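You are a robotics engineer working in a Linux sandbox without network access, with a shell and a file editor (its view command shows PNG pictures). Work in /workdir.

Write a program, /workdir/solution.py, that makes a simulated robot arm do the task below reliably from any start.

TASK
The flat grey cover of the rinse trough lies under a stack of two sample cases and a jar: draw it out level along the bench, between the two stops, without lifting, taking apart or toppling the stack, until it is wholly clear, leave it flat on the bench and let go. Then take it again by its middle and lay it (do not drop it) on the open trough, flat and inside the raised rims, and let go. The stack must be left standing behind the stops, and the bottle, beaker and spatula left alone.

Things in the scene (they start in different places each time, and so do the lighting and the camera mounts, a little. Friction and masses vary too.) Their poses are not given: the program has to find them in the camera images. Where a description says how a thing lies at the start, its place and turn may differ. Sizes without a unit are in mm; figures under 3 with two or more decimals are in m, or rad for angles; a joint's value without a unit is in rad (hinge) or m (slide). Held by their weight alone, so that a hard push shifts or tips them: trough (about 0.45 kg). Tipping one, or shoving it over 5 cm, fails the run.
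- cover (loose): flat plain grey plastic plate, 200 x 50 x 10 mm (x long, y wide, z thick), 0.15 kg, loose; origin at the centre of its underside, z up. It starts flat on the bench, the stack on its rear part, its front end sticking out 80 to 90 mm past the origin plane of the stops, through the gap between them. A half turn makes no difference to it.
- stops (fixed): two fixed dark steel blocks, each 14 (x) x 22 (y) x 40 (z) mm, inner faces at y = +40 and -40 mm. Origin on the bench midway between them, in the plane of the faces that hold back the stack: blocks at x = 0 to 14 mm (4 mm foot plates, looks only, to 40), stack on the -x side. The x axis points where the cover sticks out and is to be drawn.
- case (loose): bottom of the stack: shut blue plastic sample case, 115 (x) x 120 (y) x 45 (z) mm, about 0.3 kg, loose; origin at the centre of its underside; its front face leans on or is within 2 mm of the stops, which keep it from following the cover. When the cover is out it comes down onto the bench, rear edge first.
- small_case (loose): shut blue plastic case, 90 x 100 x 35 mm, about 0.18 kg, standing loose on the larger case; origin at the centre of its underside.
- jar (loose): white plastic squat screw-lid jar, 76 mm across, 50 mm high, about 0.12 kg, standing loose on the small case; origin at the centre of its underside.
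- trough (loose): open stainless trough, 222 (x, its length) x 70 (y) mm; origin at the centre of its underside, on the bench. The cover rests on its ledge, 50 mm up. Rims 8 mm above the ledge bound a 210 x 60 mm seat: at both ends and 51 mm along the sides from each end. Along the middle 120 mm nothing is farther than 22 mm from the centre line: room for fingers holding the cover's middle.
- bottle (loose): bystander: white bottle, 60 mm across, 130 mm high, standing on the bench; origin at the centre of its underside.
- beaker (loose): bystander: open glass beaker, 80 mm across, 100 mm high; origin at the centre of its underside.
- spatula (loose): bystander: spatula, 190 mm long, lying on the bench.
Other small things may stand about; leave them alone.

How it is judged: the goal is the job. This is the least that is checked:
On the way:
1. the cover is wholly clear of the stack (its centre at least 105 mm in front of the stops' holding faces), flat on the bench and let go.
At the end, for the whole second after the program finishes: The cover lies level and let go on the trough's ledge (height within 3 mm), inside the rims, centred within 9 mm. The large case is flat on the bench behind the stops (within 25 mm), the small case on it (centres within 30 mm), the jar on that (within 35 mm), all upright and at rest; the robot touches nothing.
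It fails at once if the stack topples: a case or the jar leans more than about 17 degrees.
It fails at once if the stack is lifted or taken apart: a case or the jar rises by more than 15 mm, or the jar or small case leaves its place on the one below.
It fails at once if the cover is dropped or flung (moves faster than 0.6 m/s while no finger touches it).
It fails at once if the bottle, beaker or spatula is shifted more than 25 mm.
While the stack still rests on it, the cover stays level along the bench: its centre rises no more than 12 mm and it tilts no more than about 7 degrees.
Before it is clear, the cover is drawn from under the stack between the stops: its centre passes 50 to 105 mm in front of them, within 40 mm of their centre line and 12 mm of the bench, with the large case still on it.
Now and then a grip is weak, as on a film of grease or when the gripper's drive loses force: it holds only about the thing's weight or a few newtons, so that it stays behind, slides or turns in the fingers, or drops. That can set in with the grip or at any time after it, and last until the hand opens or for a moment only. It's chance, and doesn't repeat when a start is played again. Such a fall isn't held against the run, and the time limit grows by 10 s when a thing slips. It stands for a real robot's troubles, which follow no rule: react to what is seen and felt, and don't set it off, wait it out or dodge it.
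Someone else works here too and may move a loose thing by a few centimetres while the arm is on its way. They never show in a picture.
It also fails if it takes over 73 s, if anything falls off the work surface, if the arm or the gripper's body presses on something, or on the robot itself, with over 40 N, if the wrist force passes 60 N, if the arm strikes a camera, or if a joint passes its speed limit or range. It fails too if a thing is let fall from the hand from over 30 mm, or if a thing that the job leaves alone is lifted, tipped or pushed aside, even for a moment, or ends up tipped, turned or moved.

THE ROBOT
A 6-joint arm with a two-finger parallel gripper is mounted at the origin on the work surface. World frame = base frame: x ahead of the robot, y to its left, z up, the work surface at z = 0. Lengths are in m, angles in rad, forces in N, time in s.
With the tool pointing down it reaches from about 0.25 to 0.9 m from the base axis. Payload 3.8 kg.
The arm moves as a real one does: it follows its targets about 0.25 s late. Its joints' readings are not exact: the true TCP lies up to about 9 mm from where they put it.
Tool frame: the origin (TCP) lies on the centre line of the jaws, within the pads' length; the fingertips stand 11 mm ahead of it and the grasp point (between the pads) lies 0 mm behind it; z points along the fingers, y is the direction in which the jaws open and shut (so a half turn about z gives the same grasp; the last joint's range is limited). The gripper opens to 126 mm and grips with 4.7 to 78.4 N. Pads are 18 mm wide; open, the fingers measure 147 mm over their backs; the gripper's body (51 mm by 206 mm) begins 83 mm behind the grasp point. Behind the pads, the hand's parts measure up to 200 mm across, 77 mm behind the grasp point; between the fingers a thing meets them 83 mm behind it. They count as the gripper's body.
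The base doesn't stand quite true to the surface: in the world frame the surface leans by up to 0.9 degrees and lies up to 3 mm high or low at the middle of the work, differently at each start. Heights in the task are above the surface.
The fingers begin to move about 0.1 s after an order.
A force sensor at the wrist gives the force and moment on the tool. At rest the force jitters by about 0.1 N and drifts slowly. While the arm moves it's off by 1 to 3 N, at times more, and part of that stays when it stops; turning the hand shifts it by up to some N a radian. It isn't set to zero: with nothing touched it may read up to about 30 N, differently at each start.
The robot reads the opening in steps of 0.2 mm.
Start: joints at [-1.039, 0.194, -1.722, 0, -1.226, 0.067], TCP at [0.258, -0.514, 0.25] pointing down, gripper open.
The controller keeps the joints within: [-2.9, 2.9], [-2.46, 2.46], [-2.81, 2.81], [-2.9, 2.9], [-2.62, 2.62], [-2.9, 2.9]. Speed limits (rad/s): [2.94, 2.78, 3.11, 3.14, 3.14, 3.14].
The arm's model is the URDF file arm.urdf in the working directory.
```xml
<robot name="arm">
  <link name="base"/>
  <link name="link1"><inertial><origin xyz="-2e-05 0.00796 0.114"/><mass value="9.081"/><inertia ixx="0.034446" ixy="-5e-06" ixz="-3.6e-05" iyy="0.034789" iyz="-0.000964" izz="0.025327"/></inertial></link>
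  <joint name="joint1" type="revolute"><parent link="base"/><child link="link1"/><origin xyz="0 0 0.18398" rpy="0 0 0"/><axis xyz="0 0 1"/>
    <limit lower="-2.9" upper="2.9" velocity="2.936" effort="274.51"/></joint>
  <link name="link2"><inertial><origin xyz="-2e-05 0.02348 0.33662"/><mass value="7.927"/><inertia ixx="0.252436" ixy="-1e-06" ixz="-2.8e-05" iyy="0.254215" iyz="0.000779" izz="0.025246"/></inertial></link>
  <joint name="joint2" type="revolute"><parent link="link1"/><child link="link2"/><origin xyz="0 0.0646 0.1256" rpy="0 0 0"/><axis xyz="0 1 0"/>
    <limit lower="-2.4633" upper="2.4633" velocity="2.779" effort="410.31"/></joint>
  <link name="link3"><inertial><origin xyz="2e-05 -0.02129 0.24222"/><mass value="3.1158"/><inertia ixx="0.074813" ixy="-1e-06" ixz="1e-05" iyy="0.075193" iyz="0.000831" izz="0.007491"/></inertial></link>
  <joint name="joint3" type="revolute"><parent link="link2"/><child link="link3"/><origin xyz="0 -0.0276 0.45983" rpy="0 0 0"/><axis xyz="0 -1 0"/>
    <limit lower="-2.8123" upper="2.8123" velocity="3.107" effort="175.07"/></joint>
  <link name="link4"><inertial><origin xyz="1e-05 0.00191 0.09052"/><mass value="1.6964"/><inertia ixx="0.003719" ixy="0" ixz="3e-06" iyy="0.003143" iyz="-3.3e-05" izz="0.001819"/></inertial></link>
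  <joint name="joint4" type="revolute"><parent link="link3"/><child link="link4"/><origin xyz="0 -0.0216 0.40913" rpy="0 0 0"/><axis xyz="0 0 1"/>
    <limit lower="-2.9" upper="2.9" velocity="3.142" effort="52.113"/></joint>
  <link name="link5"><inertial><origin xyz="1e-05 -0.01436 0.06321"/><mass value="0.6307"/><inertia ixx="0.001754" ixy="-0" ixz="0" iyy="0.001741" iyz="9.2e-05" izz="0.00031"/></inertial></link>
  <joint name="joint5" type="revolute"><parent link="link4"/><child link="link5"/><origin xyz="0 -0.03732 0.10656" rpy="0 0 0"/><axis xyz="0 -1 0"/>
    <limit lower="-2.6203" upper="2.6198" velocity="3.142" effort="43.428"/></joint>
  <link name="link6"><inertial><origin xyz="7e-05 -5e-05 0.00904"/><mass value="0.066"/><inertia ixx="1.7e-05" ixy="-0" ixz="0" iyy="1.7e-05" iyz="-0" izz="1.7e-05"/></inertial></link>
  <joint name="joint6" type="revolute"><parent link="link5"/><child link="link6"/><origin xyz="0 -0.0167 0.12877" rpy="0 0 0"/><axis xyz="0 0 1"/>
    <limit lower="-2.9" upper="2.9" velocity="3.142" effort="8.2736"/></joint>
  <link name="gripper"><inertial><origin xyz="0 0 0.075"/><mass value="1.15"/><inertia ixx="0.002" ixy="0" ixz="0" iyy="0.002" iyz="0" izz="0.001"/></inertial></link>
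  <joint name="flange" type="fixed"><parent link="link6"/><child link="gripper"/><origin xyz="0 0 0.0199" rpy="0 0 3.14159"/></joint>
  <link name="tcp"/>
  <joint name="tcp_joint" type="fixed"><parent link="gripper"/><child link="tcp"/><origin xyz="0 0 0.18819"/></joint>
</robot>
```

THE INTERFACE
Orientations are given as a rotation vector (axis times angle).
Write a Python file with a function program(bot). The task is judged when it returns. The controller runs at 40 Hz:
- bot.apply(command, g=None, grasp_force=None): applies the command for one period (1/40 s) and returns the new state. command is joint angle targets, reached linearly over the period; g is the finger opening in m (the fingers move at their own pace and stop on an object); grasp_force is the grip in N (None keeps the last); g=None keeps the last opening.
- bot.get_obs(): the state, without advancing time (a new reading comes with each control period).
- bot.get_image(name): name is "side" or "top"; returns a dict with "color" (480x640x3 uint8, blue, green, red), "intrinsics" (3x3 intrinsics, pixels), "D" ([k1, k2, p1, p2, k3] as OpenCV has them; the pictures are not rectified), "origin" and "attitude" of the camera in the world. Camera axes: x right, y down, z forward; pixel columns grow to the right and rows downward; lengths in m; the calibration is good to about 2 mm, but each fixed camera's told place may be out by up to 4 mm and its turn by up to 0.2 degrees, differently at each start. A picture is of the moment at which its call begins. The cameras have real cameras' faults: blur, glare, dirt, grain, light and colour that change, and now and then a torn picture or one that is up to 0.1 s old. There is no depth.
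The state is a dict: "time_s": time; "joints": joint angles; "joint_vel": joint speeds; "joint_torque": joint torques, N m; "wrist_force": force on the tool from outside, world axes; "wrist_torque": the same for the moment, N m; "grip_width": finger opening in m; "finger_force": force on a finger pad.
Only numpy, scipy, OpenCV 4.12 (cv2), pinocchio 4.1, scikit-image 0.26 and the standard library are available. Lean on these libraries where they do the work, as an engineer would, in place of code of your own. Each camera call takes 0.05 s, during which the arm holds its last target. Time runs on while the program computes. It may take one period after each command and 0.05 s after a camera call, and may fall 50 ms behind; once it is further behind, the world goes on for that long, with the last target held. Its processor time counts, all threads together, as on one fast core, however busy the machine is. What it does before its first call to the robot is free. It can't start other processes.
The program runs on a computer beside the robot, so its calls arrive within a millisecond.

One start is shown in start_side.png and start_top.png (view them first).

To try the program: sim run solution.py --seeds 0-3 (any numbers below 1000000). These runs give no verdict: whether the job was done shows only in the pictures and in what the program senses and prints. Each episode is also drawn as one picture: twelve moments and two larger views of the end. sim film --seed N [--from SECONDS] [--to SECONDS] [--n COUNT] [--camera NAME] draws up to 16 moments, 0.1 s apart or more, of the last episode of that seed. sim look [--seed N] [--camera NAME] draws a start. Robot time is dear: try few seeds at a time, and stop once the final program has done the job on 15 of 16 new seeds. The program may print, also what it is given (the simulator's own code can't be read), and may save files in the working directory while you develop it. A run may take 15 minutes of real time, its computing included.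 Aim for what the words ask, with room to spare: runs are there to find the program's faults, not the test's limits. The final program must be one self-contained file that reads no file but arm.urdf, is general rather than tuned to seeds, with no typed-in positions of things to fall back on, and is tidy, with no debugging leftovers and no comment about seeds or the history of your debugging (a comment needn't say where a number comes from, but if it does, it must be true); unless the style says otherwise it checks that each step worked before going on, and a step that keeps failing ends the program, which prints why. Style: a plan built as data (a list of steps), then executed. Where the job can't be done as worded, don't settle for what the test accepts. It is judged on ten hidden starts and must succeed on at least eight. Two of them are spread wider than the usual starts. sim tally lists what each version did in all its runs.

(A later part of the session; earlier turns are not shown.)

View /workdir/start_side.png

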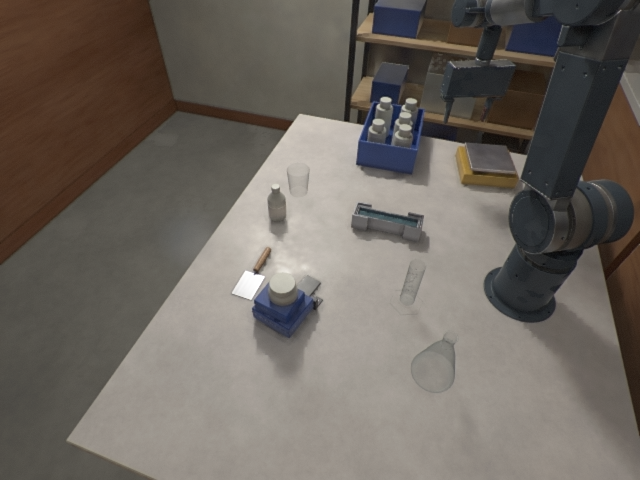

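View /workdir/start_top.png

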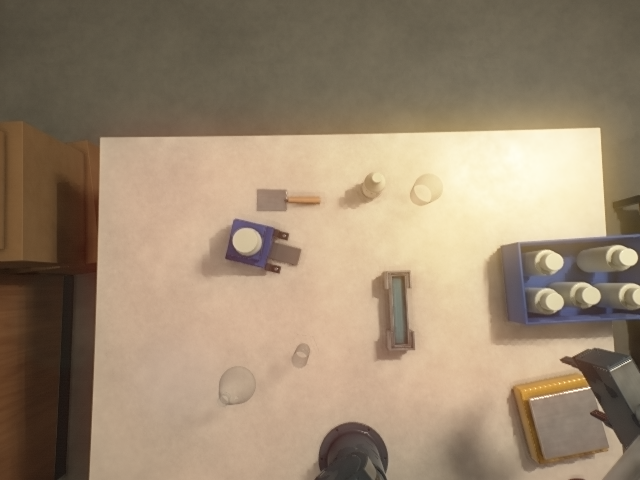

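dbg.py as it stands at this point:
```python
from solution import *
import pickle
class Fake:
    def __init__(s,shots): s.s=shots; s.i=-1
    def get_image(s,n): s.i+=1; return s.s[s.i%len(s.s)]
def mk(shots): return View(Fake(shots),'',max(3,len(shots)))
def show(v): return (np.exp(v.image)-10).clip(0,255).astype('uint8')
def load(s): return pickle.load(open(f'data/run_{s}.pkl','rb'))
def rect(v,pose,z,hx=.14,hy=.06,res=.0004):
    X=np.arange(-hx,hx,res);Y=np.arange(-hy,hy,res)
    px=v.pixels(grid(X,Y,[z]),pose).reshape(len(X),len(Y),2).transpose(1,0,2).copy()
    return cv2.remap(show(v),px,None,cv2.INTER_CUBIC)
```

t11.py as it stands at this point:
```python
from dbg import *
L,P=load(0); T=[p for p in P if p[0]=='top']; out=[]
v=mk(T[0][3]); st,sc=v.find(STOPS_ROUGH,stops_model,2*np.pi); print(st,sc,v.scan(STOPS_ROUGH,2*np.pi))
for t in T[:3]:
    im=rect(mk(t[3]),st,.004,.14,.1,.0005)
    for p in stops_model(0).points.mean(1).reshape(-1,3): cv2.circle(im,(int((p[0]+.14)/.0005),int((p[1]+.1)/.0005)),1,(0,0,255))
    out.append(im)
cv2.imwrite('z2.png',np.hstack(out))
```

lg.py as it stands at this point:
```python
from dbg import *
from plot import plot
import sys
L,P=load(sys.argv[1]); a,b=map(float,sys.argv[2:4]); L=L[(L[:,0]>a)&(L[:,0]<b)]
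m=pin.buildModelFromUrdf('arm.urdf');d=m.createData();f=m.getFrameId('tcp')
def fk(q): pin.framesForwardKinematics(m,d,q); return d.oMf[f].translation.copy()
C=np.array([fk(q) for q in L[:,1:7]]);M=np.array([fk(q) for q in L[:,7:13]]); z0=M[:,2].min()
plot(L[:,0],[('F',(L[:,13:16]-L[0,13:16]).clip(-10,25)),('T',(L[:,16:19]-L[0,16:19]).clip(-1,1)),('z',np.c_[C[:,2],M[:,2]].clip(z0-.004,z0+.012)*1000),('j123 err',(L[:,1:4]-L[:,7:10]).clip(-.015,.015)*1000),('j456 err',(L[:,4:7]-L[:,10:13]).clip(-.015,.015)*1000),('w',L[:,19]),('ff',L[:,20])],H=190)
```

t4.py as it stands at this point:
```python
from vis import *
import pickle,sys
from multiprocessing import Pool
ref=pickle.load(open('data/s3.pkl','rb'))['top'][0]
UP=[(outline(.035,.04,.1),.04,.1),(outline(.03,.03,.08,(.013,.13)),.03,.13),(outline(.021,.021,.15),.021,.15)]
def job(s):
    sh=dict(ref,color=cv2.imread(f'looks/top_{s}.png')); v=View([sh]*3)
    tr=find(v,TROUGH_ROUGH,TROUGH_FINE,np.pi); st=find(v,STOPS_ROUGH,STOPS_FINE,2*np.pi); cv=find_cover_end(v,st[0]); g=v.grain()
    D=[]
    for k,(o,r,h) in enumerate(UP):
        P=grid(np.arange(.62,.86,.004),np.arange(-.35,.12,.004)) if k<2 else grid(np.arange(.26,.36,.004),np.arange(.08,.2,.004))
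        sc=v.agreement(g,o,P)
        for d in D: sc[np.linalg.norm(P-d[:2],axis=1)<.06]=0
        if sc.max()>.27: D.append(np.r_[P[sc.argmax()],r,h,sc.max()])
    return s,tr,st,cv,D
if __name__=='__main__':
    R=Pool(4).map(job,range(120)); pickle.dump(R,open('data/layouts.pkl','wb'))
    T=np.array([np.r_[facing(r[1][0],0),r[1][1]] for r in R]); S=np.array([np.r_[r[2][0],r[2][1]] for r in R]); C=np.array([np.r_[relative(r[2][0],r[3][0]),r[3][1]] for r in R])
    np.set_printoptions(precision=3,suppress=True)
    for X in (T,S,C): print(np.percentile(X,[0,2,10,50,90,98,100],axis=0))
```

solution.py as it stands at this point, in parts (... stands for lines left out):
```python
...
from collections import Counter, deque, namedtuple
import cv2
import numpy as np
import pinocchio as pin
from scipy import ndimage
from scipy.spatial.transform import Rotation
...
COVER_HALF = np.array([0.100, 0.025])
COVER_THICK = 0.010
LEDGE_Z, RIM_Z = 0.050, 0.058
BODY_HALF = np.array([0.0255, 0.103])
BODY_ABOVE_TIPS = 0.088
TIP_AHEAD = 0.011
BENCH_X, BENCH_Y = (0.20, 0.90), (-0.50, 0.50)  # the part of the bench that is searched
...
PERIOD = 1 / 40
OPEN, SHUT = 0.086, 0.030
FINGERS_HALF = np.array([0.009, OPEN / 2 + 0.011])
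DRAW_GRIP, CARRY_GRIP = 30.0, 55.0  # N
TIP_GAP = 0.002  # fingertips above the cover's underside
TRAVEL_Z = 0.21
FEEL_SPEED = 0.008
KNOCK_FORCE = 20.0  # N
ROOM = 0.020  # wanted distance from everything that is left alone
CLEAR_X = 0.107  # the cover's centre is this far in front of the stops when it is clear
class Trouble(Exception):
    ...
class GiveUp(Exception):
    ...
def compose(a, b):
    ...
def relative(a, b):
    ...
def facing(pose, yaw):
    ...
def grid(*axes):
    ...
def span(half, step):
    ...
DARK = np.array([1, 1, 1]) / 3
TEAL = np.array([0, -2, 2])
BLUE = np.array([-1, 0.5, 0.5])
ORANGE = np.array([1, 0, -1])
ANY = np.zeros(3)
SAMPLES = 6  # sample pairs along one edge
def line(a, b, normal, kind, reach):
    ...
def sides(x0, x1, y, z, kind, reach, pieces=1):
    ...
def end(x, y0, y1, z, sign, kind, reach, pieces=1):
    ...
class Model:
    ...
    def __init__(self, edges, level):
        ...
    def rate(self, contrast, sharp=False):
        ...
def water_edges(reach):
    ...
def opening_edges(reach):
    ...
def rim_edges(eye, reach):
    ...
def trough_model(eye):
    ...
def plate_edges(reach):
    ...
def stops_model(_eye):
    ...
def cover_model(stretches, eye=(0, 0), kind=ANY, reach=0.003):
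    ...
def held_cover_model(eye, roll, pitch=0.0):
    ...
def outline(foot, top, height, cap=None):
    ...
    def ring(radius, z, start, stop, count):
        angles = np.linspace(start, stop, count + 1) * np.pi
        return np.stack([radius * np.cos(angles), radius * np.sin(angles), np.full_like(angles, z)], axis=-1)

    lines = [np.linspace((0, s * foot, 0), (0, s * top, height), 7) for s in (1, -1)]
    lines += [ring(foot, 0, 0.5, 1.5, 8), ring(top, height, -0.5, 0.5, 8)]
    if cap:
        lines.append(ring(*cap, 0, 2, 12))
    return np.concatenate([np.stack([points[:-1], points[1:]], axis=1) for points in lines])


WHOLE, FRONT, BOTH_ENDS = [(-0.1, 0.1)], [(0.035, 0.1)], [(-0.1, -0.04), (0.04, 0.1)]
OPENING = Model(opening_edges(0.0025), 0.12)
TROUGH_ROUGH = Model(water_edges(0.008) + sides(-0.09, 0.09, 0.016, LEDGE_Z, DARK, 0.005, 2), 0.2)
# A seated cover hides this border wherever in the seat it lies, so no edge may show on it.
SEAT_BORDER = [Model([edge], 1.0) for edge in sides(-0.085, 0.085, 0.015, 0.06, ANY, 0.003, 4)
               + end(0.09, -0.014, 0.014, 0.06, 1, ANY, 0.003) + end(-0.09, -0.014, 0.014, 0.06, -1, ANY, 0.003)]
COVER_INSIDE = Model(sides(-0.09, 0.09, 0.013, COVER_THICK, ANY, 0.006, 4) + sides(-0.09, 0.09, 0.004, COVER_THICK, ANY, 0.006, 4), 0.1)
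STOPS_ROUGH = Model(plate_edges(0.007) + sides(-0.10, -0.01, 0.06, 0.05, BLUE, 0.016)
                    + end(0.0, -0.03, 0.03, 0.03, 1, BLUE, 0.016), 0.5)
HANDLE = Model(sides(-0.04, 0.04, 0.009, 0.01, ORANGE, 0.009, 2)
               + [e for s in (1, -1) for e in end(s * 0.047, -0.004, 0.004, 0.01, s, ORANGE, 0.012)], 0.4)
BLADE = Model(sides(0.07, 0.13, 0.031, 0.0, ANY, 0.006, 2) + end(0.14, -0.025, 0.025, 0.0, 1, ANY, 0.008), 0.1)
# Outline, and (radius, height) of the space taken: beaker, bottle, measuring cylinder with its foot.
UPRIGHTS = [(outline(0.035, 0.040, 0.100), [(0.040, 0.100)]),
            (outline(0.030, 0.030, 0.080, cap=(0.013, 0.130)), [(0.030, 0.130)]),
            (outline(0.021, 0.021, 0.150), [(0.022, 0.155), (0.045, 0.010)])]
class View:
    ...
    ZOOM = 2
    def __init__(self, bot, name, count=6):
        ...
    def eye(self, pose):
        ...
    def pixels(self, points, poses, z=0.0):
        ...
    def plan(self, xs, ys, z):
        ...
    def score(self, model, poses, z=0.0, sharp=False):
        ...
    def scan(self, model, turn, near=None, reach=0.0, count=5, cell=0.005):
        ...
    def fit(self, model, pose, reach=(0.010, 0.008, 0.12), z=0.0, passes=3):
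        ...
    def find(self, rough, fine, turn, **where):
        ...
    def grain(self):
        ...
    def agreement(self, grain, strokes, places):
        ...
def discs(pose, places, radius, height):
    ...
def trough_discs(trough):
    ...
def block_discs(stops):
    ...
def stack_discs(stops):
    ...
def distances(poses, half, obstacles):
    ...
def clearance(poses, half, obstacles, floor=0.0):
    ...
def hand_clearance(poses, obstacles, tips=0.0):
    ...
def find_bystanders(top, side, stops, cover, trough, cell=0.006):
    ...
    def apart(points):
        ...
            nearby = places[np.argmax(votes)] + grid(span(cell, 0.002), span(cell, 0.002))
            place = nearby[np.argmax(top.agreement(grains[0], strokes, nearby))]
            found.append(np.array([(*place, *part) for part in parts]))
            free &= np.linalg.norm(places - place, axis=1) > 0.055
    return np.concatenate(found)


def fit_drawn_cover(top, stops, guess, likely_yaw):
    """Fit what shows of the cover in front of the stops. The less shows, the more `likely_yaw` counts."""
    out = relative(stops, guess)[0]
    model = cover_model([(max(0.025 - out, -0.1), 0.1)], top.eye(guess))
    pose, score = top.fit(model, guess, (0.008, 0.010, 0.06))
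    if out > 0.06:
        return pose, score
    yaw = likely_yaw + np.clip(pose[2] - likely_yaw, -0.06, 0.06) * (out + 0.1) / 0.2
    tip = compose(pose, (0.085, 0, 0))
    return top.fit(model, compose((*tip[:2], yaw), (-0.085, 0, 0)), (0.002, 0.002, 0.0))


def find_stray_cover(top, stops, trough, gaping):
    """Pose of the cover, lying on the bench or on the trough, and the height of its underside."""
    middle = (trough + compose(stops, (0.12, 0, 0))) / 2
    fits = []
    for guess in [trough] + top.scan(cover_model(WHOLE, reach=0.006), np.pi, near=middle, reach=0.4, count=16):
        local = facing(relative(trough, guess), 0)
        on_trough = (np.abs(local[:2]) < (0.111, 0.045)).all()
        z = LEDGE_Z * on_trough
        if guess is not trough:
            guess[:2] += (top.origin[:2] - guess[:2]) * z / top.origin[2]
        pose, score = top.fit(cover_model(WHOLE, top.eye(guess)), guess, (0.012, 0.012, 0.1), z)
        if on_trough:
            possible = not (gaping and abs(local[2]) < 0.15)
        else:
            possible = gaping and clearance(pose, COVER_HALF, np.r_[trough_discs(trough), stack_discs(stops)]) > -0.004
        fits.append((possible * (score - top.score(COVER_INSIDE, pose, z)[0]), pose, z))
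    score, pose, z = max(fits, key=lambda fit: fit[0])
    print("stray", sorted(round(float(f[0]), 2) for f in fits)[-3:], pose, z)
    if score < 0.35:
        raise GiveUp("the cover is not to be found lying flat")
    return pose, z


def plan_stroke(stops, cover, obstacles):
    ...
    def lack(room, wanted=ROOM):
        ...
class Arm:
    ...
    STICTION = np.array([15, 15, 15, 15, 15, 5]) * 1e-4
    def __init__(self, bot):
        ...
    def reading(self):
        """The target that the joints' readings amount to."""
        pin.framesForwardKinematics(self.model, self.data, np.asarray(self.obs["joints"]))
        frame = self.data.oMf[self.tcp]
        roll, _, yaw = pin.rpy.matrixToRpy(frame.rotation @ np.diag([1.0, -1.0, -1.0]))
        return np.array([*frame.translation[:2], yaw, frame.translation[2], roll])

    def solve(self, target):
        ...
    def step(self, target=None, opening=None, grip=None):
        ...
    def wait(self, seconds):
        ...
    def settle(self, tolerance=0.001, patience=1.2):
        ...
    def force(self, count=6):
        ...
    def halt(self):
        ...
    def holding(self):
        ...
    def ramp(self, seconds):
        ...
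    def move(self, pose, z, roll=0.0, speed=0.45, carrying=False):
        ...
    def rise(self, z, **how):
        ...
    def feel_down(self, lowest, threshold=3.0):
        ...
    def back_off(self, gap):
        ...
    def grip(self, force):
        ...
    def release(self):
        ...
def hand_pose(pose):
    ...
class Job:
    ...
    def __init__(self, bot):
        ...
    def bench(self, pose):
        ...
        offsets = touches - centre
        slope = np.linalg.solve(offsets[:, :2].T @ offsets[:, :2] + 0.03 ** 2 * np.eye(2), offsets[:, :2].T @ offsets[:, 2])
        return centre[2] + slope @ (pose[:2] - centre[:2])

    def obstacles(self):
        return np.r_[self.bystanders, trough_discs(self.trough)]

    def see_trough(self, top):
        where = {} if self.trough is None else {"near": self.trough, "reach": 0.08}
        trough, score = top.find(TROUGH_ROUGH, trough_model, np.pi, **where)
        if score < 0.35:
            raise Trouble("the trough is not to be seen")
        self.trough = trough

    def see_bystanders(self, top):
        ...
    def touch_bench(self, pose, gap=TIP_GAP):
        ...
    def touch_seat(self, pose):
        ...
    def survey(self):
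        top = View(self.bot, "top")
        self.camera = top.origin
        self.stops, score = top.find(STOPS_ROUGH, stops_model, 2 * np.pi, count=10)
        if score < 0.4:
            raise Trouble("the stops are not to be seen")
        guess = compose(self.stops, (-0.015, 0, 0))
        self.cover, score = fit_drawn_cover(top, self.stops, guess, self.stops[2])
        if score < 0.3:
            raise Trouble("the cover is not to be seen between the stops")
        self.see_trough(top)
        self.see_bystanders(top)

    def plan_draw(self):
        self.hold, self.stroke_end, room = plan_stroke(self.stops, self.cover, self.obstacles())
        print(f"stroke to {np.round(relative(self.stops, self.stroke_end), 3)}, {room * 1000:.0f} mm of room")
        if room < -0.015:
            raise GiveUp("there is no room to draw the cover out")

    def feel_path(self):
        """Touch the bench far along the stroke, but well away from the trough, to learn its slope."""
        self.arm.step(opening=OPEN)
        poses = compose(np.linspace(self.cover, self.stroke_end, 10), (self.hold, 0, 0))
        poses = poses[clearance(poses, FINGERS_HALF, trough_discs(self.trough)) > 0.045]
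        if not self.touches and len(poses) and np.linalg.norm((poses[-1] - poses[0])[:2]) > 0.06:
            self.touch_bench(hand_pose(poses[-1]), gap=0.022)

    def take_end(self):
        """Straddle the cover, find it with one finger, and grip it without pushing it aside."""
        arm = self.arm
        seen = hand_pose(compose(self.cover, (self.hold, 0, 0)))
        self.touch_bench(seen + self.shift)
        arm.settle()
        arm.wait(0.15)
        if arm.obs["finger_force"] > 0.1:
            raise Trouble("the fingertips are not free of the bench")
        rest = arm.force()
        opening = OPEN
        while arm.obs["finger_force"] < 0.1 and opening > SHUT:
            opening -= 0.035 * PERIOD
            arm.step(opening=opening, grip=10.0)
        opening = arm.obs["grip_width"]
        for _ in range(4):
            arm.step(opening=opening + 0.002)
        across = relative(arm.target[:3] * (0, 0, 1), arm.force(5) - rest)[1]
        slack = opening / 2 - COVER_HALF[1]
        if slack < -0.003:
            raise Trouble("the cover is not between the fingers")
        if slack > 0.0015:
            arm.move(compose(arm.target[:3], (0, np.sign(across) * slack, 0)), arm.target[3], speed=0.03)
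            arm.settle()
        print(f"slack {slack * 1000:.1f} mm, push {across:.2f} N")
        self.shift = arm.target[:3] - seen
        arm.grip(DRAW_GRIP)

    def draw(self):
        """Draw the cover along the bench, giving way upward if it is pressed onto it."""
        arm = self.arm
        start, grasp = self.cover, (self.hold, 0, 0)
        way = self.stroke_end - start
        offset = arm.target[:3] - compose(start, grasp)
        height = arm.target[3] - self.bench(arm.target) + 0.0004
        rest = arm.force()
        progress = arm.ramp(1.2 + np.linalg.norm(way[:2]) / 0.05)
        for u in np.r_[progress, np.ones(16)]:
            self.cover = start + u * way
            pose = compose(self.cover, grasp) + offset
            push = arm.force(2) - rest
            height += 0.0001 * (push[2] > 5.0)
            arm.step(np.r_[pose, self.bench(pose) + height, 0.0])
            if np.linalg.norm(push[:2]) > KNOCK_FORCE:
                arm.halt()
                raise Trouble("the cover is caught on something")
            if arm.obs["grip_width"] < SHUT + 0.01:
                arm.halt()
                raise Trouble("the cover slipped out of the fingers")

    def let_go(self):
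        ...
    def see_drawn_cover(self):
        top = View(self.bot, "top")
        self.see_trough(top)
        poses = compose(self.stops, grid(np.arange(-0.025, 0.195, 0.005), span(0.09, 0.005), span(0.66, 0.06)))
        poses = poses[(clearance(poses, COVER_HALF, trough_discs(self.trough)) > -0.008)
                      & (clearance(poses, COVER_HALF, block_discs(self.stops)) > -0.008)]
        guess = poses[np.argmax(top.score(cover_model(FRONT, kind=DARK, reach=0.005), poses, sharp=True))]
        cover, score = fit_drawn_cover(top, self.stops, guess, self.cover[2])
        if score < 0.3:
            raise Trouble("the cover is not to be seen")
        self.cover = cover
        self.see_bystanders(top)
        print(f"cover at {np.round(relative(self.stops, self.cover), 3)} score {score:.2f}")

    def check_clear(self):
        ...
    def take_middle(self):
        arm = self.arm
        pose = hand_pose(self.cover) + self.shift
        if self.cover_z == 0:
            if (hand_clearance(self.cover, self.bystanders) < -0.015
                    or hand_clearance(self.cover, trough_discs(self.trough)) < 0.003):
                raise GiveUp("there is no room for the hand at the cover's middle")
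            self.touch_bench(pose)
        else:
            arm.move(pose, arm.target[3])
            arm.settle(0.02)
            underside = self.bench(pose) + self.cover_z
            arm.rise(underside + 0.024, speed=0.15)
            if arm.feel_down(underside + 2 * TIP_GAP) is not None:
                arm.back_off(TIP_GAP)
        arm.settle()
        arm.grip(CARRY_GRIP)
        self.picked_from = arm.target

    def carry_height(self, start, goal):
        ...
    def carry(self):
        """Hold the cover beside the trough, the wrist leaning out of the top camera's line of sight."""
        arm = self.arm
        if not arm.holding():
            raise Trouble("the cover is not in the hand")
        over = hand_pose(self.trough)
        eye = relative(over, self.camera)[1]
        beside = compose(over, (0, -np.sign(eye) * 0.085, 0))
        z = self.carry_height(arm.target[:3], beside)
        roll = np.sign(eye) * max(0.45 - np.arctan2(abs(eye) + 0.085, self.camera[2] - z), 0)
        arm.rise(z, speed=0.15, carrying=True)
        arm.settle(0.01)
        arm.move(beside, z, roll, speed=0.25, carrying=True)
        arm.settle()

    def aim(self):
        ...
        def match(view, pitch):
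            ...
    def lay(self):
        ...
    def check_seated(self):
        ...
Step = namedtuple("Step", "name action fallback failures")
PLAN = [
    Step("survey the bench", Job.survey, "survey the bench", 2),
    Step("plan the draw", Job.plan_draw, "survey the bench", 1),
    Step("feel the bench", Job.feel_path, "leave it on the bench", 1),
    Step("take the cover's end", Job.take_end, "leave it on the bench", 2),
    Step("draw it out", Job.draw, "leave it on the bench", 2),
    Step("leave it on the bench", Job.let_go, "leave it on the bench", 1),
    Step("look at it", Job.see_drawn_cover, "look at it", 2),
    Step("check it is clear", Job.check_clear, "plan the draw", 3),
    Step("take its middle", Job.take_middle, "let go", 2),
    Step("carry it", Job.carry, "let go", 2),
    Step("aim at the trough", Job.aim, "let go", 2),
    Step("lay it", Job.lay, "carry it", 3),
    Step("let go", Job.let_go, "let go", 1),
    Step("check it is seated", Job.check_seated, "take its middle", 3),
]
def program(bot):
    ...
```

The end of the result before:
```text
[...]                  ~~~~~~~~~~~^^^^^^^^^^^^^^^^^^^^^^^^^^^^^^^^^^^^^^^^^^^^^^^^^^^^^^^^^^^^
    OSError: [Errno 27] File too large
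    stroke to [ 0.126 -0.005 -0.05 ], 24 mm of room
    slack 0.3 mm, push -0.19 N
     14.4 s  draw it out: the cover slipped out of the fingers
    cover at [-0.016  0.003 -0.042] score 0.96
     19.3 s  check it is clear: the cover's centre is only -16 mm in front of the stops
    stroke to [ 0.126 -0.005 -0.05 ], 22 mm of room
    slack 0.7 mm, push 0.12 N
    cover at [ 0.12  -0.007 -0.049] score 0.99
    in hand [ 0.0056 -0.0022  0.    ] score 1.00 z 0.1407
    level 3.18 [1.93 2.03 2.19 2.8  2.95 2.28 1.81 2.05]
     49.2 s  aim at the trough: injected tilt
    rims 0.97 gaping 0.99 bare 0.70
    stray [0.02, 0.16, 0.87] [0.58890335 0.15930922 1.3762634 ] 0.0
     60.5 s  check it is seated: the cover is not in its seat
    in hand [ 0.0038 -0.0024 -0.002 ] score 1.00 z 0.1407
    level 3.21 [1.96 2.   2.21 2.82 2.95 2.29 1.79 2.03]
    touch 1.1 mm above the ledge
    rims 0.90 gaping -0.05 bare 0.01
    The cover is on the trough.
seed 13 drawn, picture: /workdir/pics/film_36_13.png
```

```bash
cd /workdir; cat > t11.py <<'E'
from dbg import *
rows=[]
for s in (74,101):
  L,P=load(s); T=[p for p in P if p[0]=='top']; out=[]
  v=mk(T[0][3]); st,sc=v.find(STOPS_ROUGH,stops_model,2*np.pi,count=10); print(st,sc)
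  for t in T[:3]:
    im=rect(mk(t[3]),compose(st,(.06,0,0)),.004,.2,.12,.0007)
    for p in stops_model(0).points.mean(1).reshape(-1,3): cv2.circle(im,(int((p[0]+.14)/.0007),int((p[1]+.12)/.0007)),1,(0,0,255))
    out.append(im)
  rows.append(np.hstack(out))
cv2.imwrite('z2.png',np.vstack(rows))
E
python3 t11.py; python3 lg.py 74 11 21; grep done data/out_74.txt | head
```

View /workdir/z2.png

View /workdir/z.png

```text
[0.54372361 0.14970164 4.81465544] 0.7865582
[0.61146629 0.12864873 4.76665544] 0.93088025
      1.6 s  survey the bench: done
      1.6 s  plan the draw: done
      6.5 s  feel the bench: done
     13.0 s  take the cover's end: done
     17.4 s  draw it out: done
     20.1 s  leave it on the bench: done
     21.8 s  look at it: done
     21.8 s  check it is clear: done
     28.4 s  take its middle: done
     33.0 s  carry it: done
```

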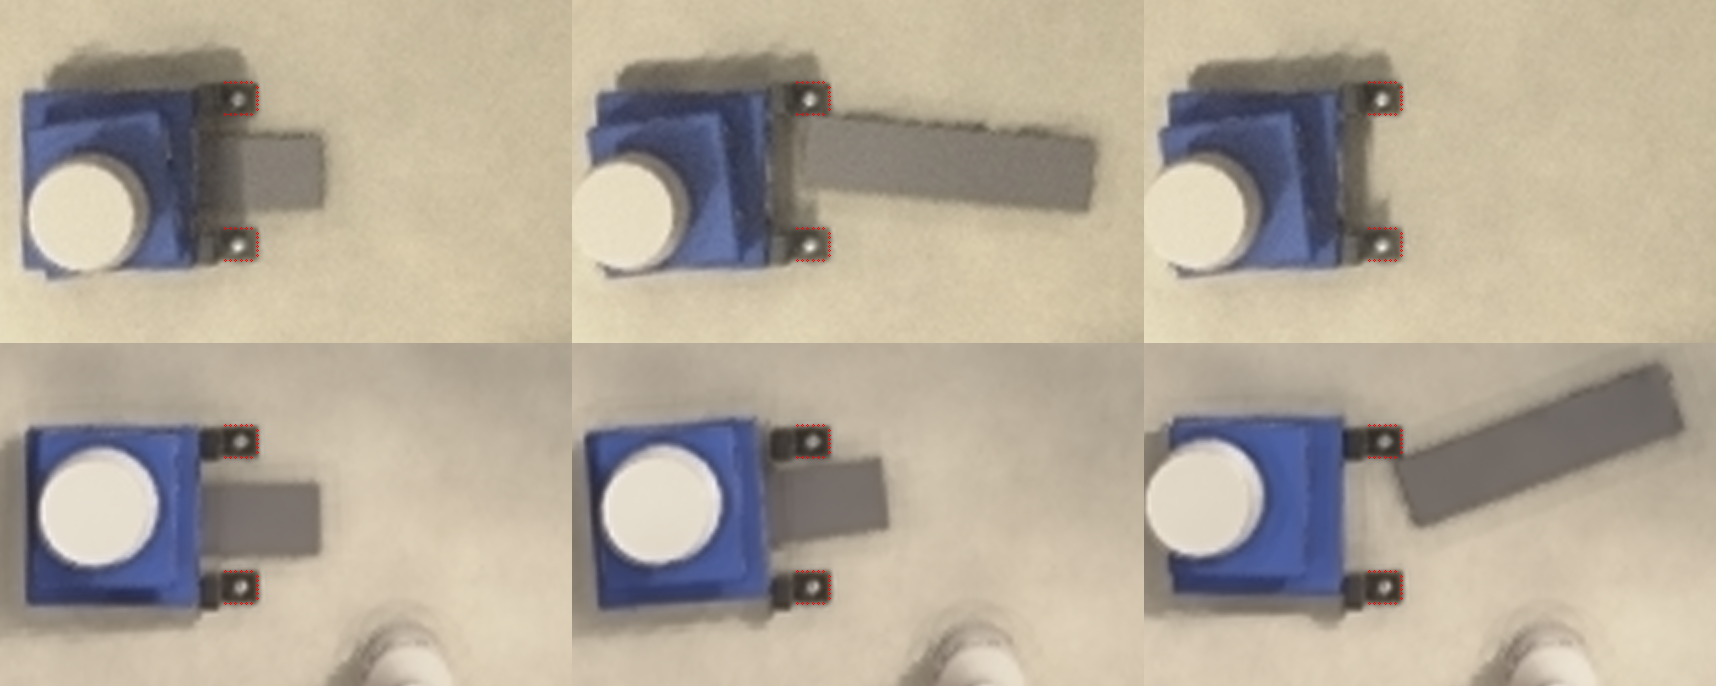

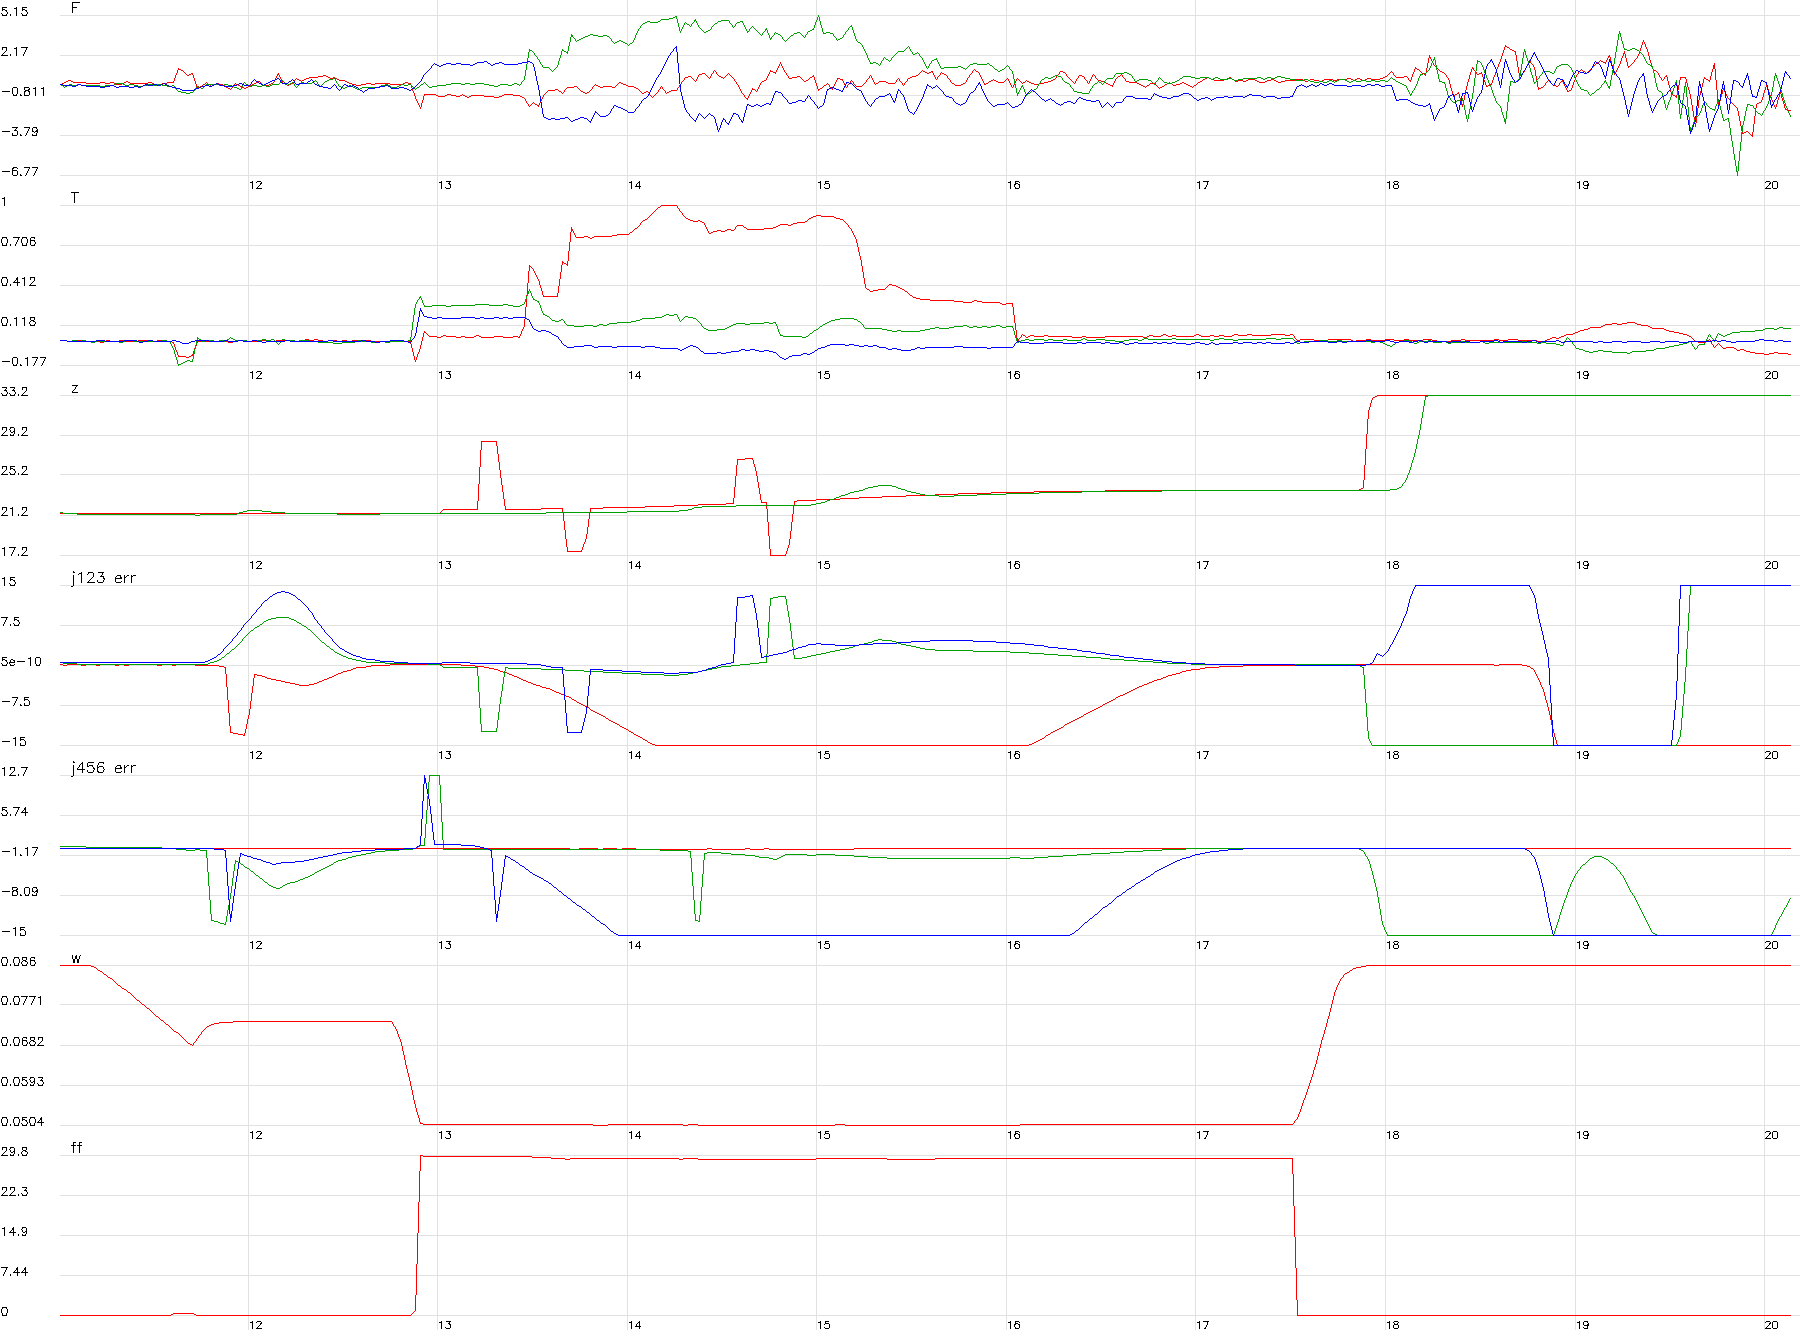

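```bash
cd /workdir; python3 - <<'E'
s=open('solution.py').read()
def rep(a,b):
    global s
    assert a in s,a
    s=s.replace(a,b)
def between(a,b,new):
    global s
    i=s.index(a); j=s.index(b,i); s=s[:i]+new+s[j:]
between("def fit_drawn_cover(","def find_stray_cover(",'''def find_buried_cover(top, stops):
    """Pose of the cover as it starts, and its score. So little of it shows that its turn is half trusted."""
    guess = compose(stops, (-0.015, 0, 0))
    model = cover_model(FRONT, top.eye(guess))
    pose, _ = top.fit(model, guess, (0.008, 0.010, 0.04))
    tip = compose(pose, (0.085, 0, 0))
    tip[2] = stops[2] + np.clip(pose[2] - stops[2], -0.06, 0.06) / 2
    return top.fit(model, compose(tip, (-0.085, 0, 0)), (0.002, 0.002, 0.0))


def find_drawn_cover(top, stops, trough):
    """Pose of the cover, partly or wholly drawn out in front of the stops, and its score."""
    poses = compose(stops, grid(np.arange(-0.025, 0.195, 0.005), span(0.09, 0.005), span(0.66, 0.06)))
    poses = poses[clearance(poses, COVER_HALF, block_discs(stops)) > -0.008]
    scores = top.score(cover_model(FRONT, kind=DARK, reach=0.005), poses, sharp=True)
    poses = poses[np.argsort(-scores)[:2000]]
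    guess = poses[np.argmax(clearance(poses, COVER_HALF, trough_discs(trough)) > -0.008)]
    showing_from = max(0.025 - relative(stops, guess)[0], -COVER_HALF[0])
    return top.fit(cover_model([(showing_from, COVER_HALF[0])], top.eye(guess)), guess)


def stack_stands(top, stops):
    """Whether the jar's lid is still up on the cases behind the stops."""
    return top.fit(LID, compose(stops, (-0.06, 0, 0)), (0.05, 0.04, 0.0), passes=2)[1] > 0.3


''')
rep('''        guess = compose(self.stops, (-0.015, 0, 0))
        self.cover, score = fit_drawn_cover(top, self.stops, guess, self.stops[2])''','''        self.cover, score = find_buried_cover(top, self.stops)''')
between("        poses = compose(self.stops, grid(np.arange(-0.025","        if score < 0.3:",'''        if not stack_stands(top, self.stops):
            raise Trouble("the stack is not to be seen standing")
        cover, score = find_drawn_cover(top, self.stops, self.trough)
''')
rep('''            self.cover = start + u * way
            pose = compose(self.cover, grasp) + offset
''','''            pose = compose(start + u * way, grasp) + offset
''')
rep("self.touch_bench(hand_pose(poses[-1]), gap=0.022)","self.touch_bench(facing(poses[-1], self.grasp()[2]), gap=0.022)")
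rep("seen = hand_pose(compose(self.cover, (self.hold, 0, 0)))","seen = self.grasp()")
rep('''    def see_trough(self''','''    def grasp(self):
        """The hand's pose at the start of the planned stroke."""
        return hand_pose(compose(self.cover, (self.hold, 0, 0)))

    def see_trough(self''')
rep('''        pin.framesForwardKinematics(self.model, self.data, np.asarray(self.obs["joints"]))''','''        joints = np.asarray(self.obs["joints"])
        pin.framesForwardKinematics(self.model, self.data, joints)''')
rep("return np.array([*frame.translation[:2], yaw, frame.translation[2], roll])","return np.r_[facing((*frame.translation[:2], yaw), joints[0] - joints[5]), frame.translation[2], roll]")
rep("HANDLE = Model(","LID = Model([line((*(0.036 * n - 0.006 * t), 0.133), (*(0.036 * n + 0.006 * t), 0.133), n, -DARK, 0.005)\n             for n, t in (Rotation.from_euler(\"z\", angle).as_matrix().T[:2, :2] for angle in np.arange(12) * np.pi / 6)], 0.15)\nHANDLE = Model(")
rep("room < -0.015","room < -0.008"); rep("self.bystanders) < -0.015","self.bystanders) < -0.01")
rep("* 0.085, 0))","* 0.095, 0))"); rep("abs(eye) + 0.085","abs(eye) + 0.095")
open('solution.py','w').write(s)
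E
cat > t12.py <<'E'
from dbg import *
np.set_printoptions(precision=3,suppress=True,linewidth=200)
ref=pickle.load(open('data/s3.pkl','rb'))['top'][0]
from multiprocessing import Pool
def job(s):
    v=mk([dict(ref,color=cv2.imread(f'looks/top_{s}.png'))]); st,sc=v.find(STOPS_ROUGH,stops_model,2*np.pi,count=10)
    p,j=v.fit(LID,compose(st,(-.06,0,0)),(.05,.04,0),z=.007,passes=2); c,cs=find_buried_cover(v,st)
    d,ds=find_drawn_cover(v,st,v.find(TROUGH_ROUGH,trough_model,np.pi)[0])
    return np.r_[sc,relative(st,p)[:2],j,relative(st,c),cs,relative(c,d),ds,v.fit(LID,compose(st,(.15,0,0)),(.05,.04,0),passes=2)[1]]
R=np.array(Pool(4).map(job,range(120))); print(np.percentile(R,[0,2,10,50,90,98,100],axis=0)); print(np.nonzero(np.abs(R[:,8:10]).max(1)>.012))
for s in (3,1,12,15,18,82,42,74,29,8,0,101,4,6):
    L,P=load(s); T=[p for p in P if p[0]=='top' and len(p[3])>3]; a=mk(T[0][3]); st=a.find(STOPS_ROUGH,stops_model,2*np.pi,count=10)[0]
    v=mk(T[1][3]); d,ds=find_drawn_cover(v,st,v.find(TROUGH_ROUGH,trough_model,np.pi)[0]); e=mk(T[-1][3]); p,j=e.fit(LID,compose(st,(-.06,0,0)),(.05,.04,0),z=-.003,passes=2)
    print(s,relative(st,d),ds,'jar',relative(st,a.fit(LID,compose(st,(-.06,0,0)),(.05,.04,0),z=.007)[0])[:2],relative(st,p)[:2],j)
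E
export OMP_NUM_THREADS=1 OPENBLAS_NUM_THREADS=1; python3 t12.py
```

```text
[[ 0.519 -0.068 -0.027  0.787 -0.019 -0.007 -0.03   0.603 -0.001 -0.009 -0.154  0.588  0.153]
 [ 0.682 -0.065 -0.021  0.804 -0.019 -0.006 -0.029  0.799 -0.001 -0.007 -0.036  0.808  0.156]
 [ 0.784 -0.061 -0.016  0.933 -0.017 -0.005 -0.018  0.855 -0.    -0.002 -0.019  0.842  0.203]
 [ 0.905 -0.052 -0.002  0.995 -0.013 -0.    -0.001  0.953  0.    -0.     0.001  0.96   0.252]
 [ 0.932 -0.042  0.008  1.    -0.009  0.004  0.023  0.991  0.     0.001  0.027  0.989  0.305]
 [ 0.946 -0.036  0.016  1.    -0.007  0.005  0.03   0.995  0.001  0.003  0.081  0.996  0.443]
 [ 0.956 -0.034  0.022  1.    -0.005  0.008  0.03   0.997  0.003  0.013  0.137  0.997  0.503]]
(array([0]),)
3 [ 0.124  0.002 -0.027] 0.8921992 jar [-0.057 -0.003] [-0.089 -0.001] 0.7941756
1 [ 0.122  0.004 -0.043] 0.9681118 jar [-0.063 -0.006] [-0.103 -0.005] 0.5873924
12 [0.123 0.02  0.291] 0.99185205 jar [-0.055  0.011] [-0.08   0.011] 0.98736405
15 [ 0.023 -0.012 -0.124] 0.94123596 jar [-0.055  0.006] [-0.077  0.01 ] 0.9959288
18 [ 0.126 -0.002 -0.015] 0.90434873 jar [-0.04   0.005] [-0.061  0.004] 0.8931779
82 [0.048 0.017 0.188] 0.97625256 jar [-0.044 -0.022] [-0.063 -0.025] 0.9937477
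42 [ 0.047 -0.011 -0.094] 0.9560593 jar [-0.052 -0.009] [-0.069 -0.009] 0.99625087
74 [ 0.124 -0.004  0.085] 0.8247906 jar [-0.064  0.021] [-0.083  0.019] 0.8240512
29 [0.124 0.023 0.344] 0.89787334 jar [-0.039  0.003] [-0.057  0.001] 0.8584974
8 [ 0.112 -0.021 -0.185] 0.9751579 jar [-0.064 -0.006] [-0.1   -0.006] 0.9589483
0 [ 0.001  0.011 -0.204] 0.649687 jar [-0.044 -0.005] [-0.061 -0.005] 0.95510966
101 [-0.02  -0.002 -0.135] 0.94575673 jar [-0.058 -0.019] [-0.082 -0.024] 0.9996752
4 [-0.012  0.001 -0.017] 0.99033785 jar [-0.042  0.014] [-0.075  0.014] 0.9822039
6 [ 0.124  0.    -0.015] 0.97735363 jar [-0.065 -0.002] [-0.096 -0.003] 0.62384623
```

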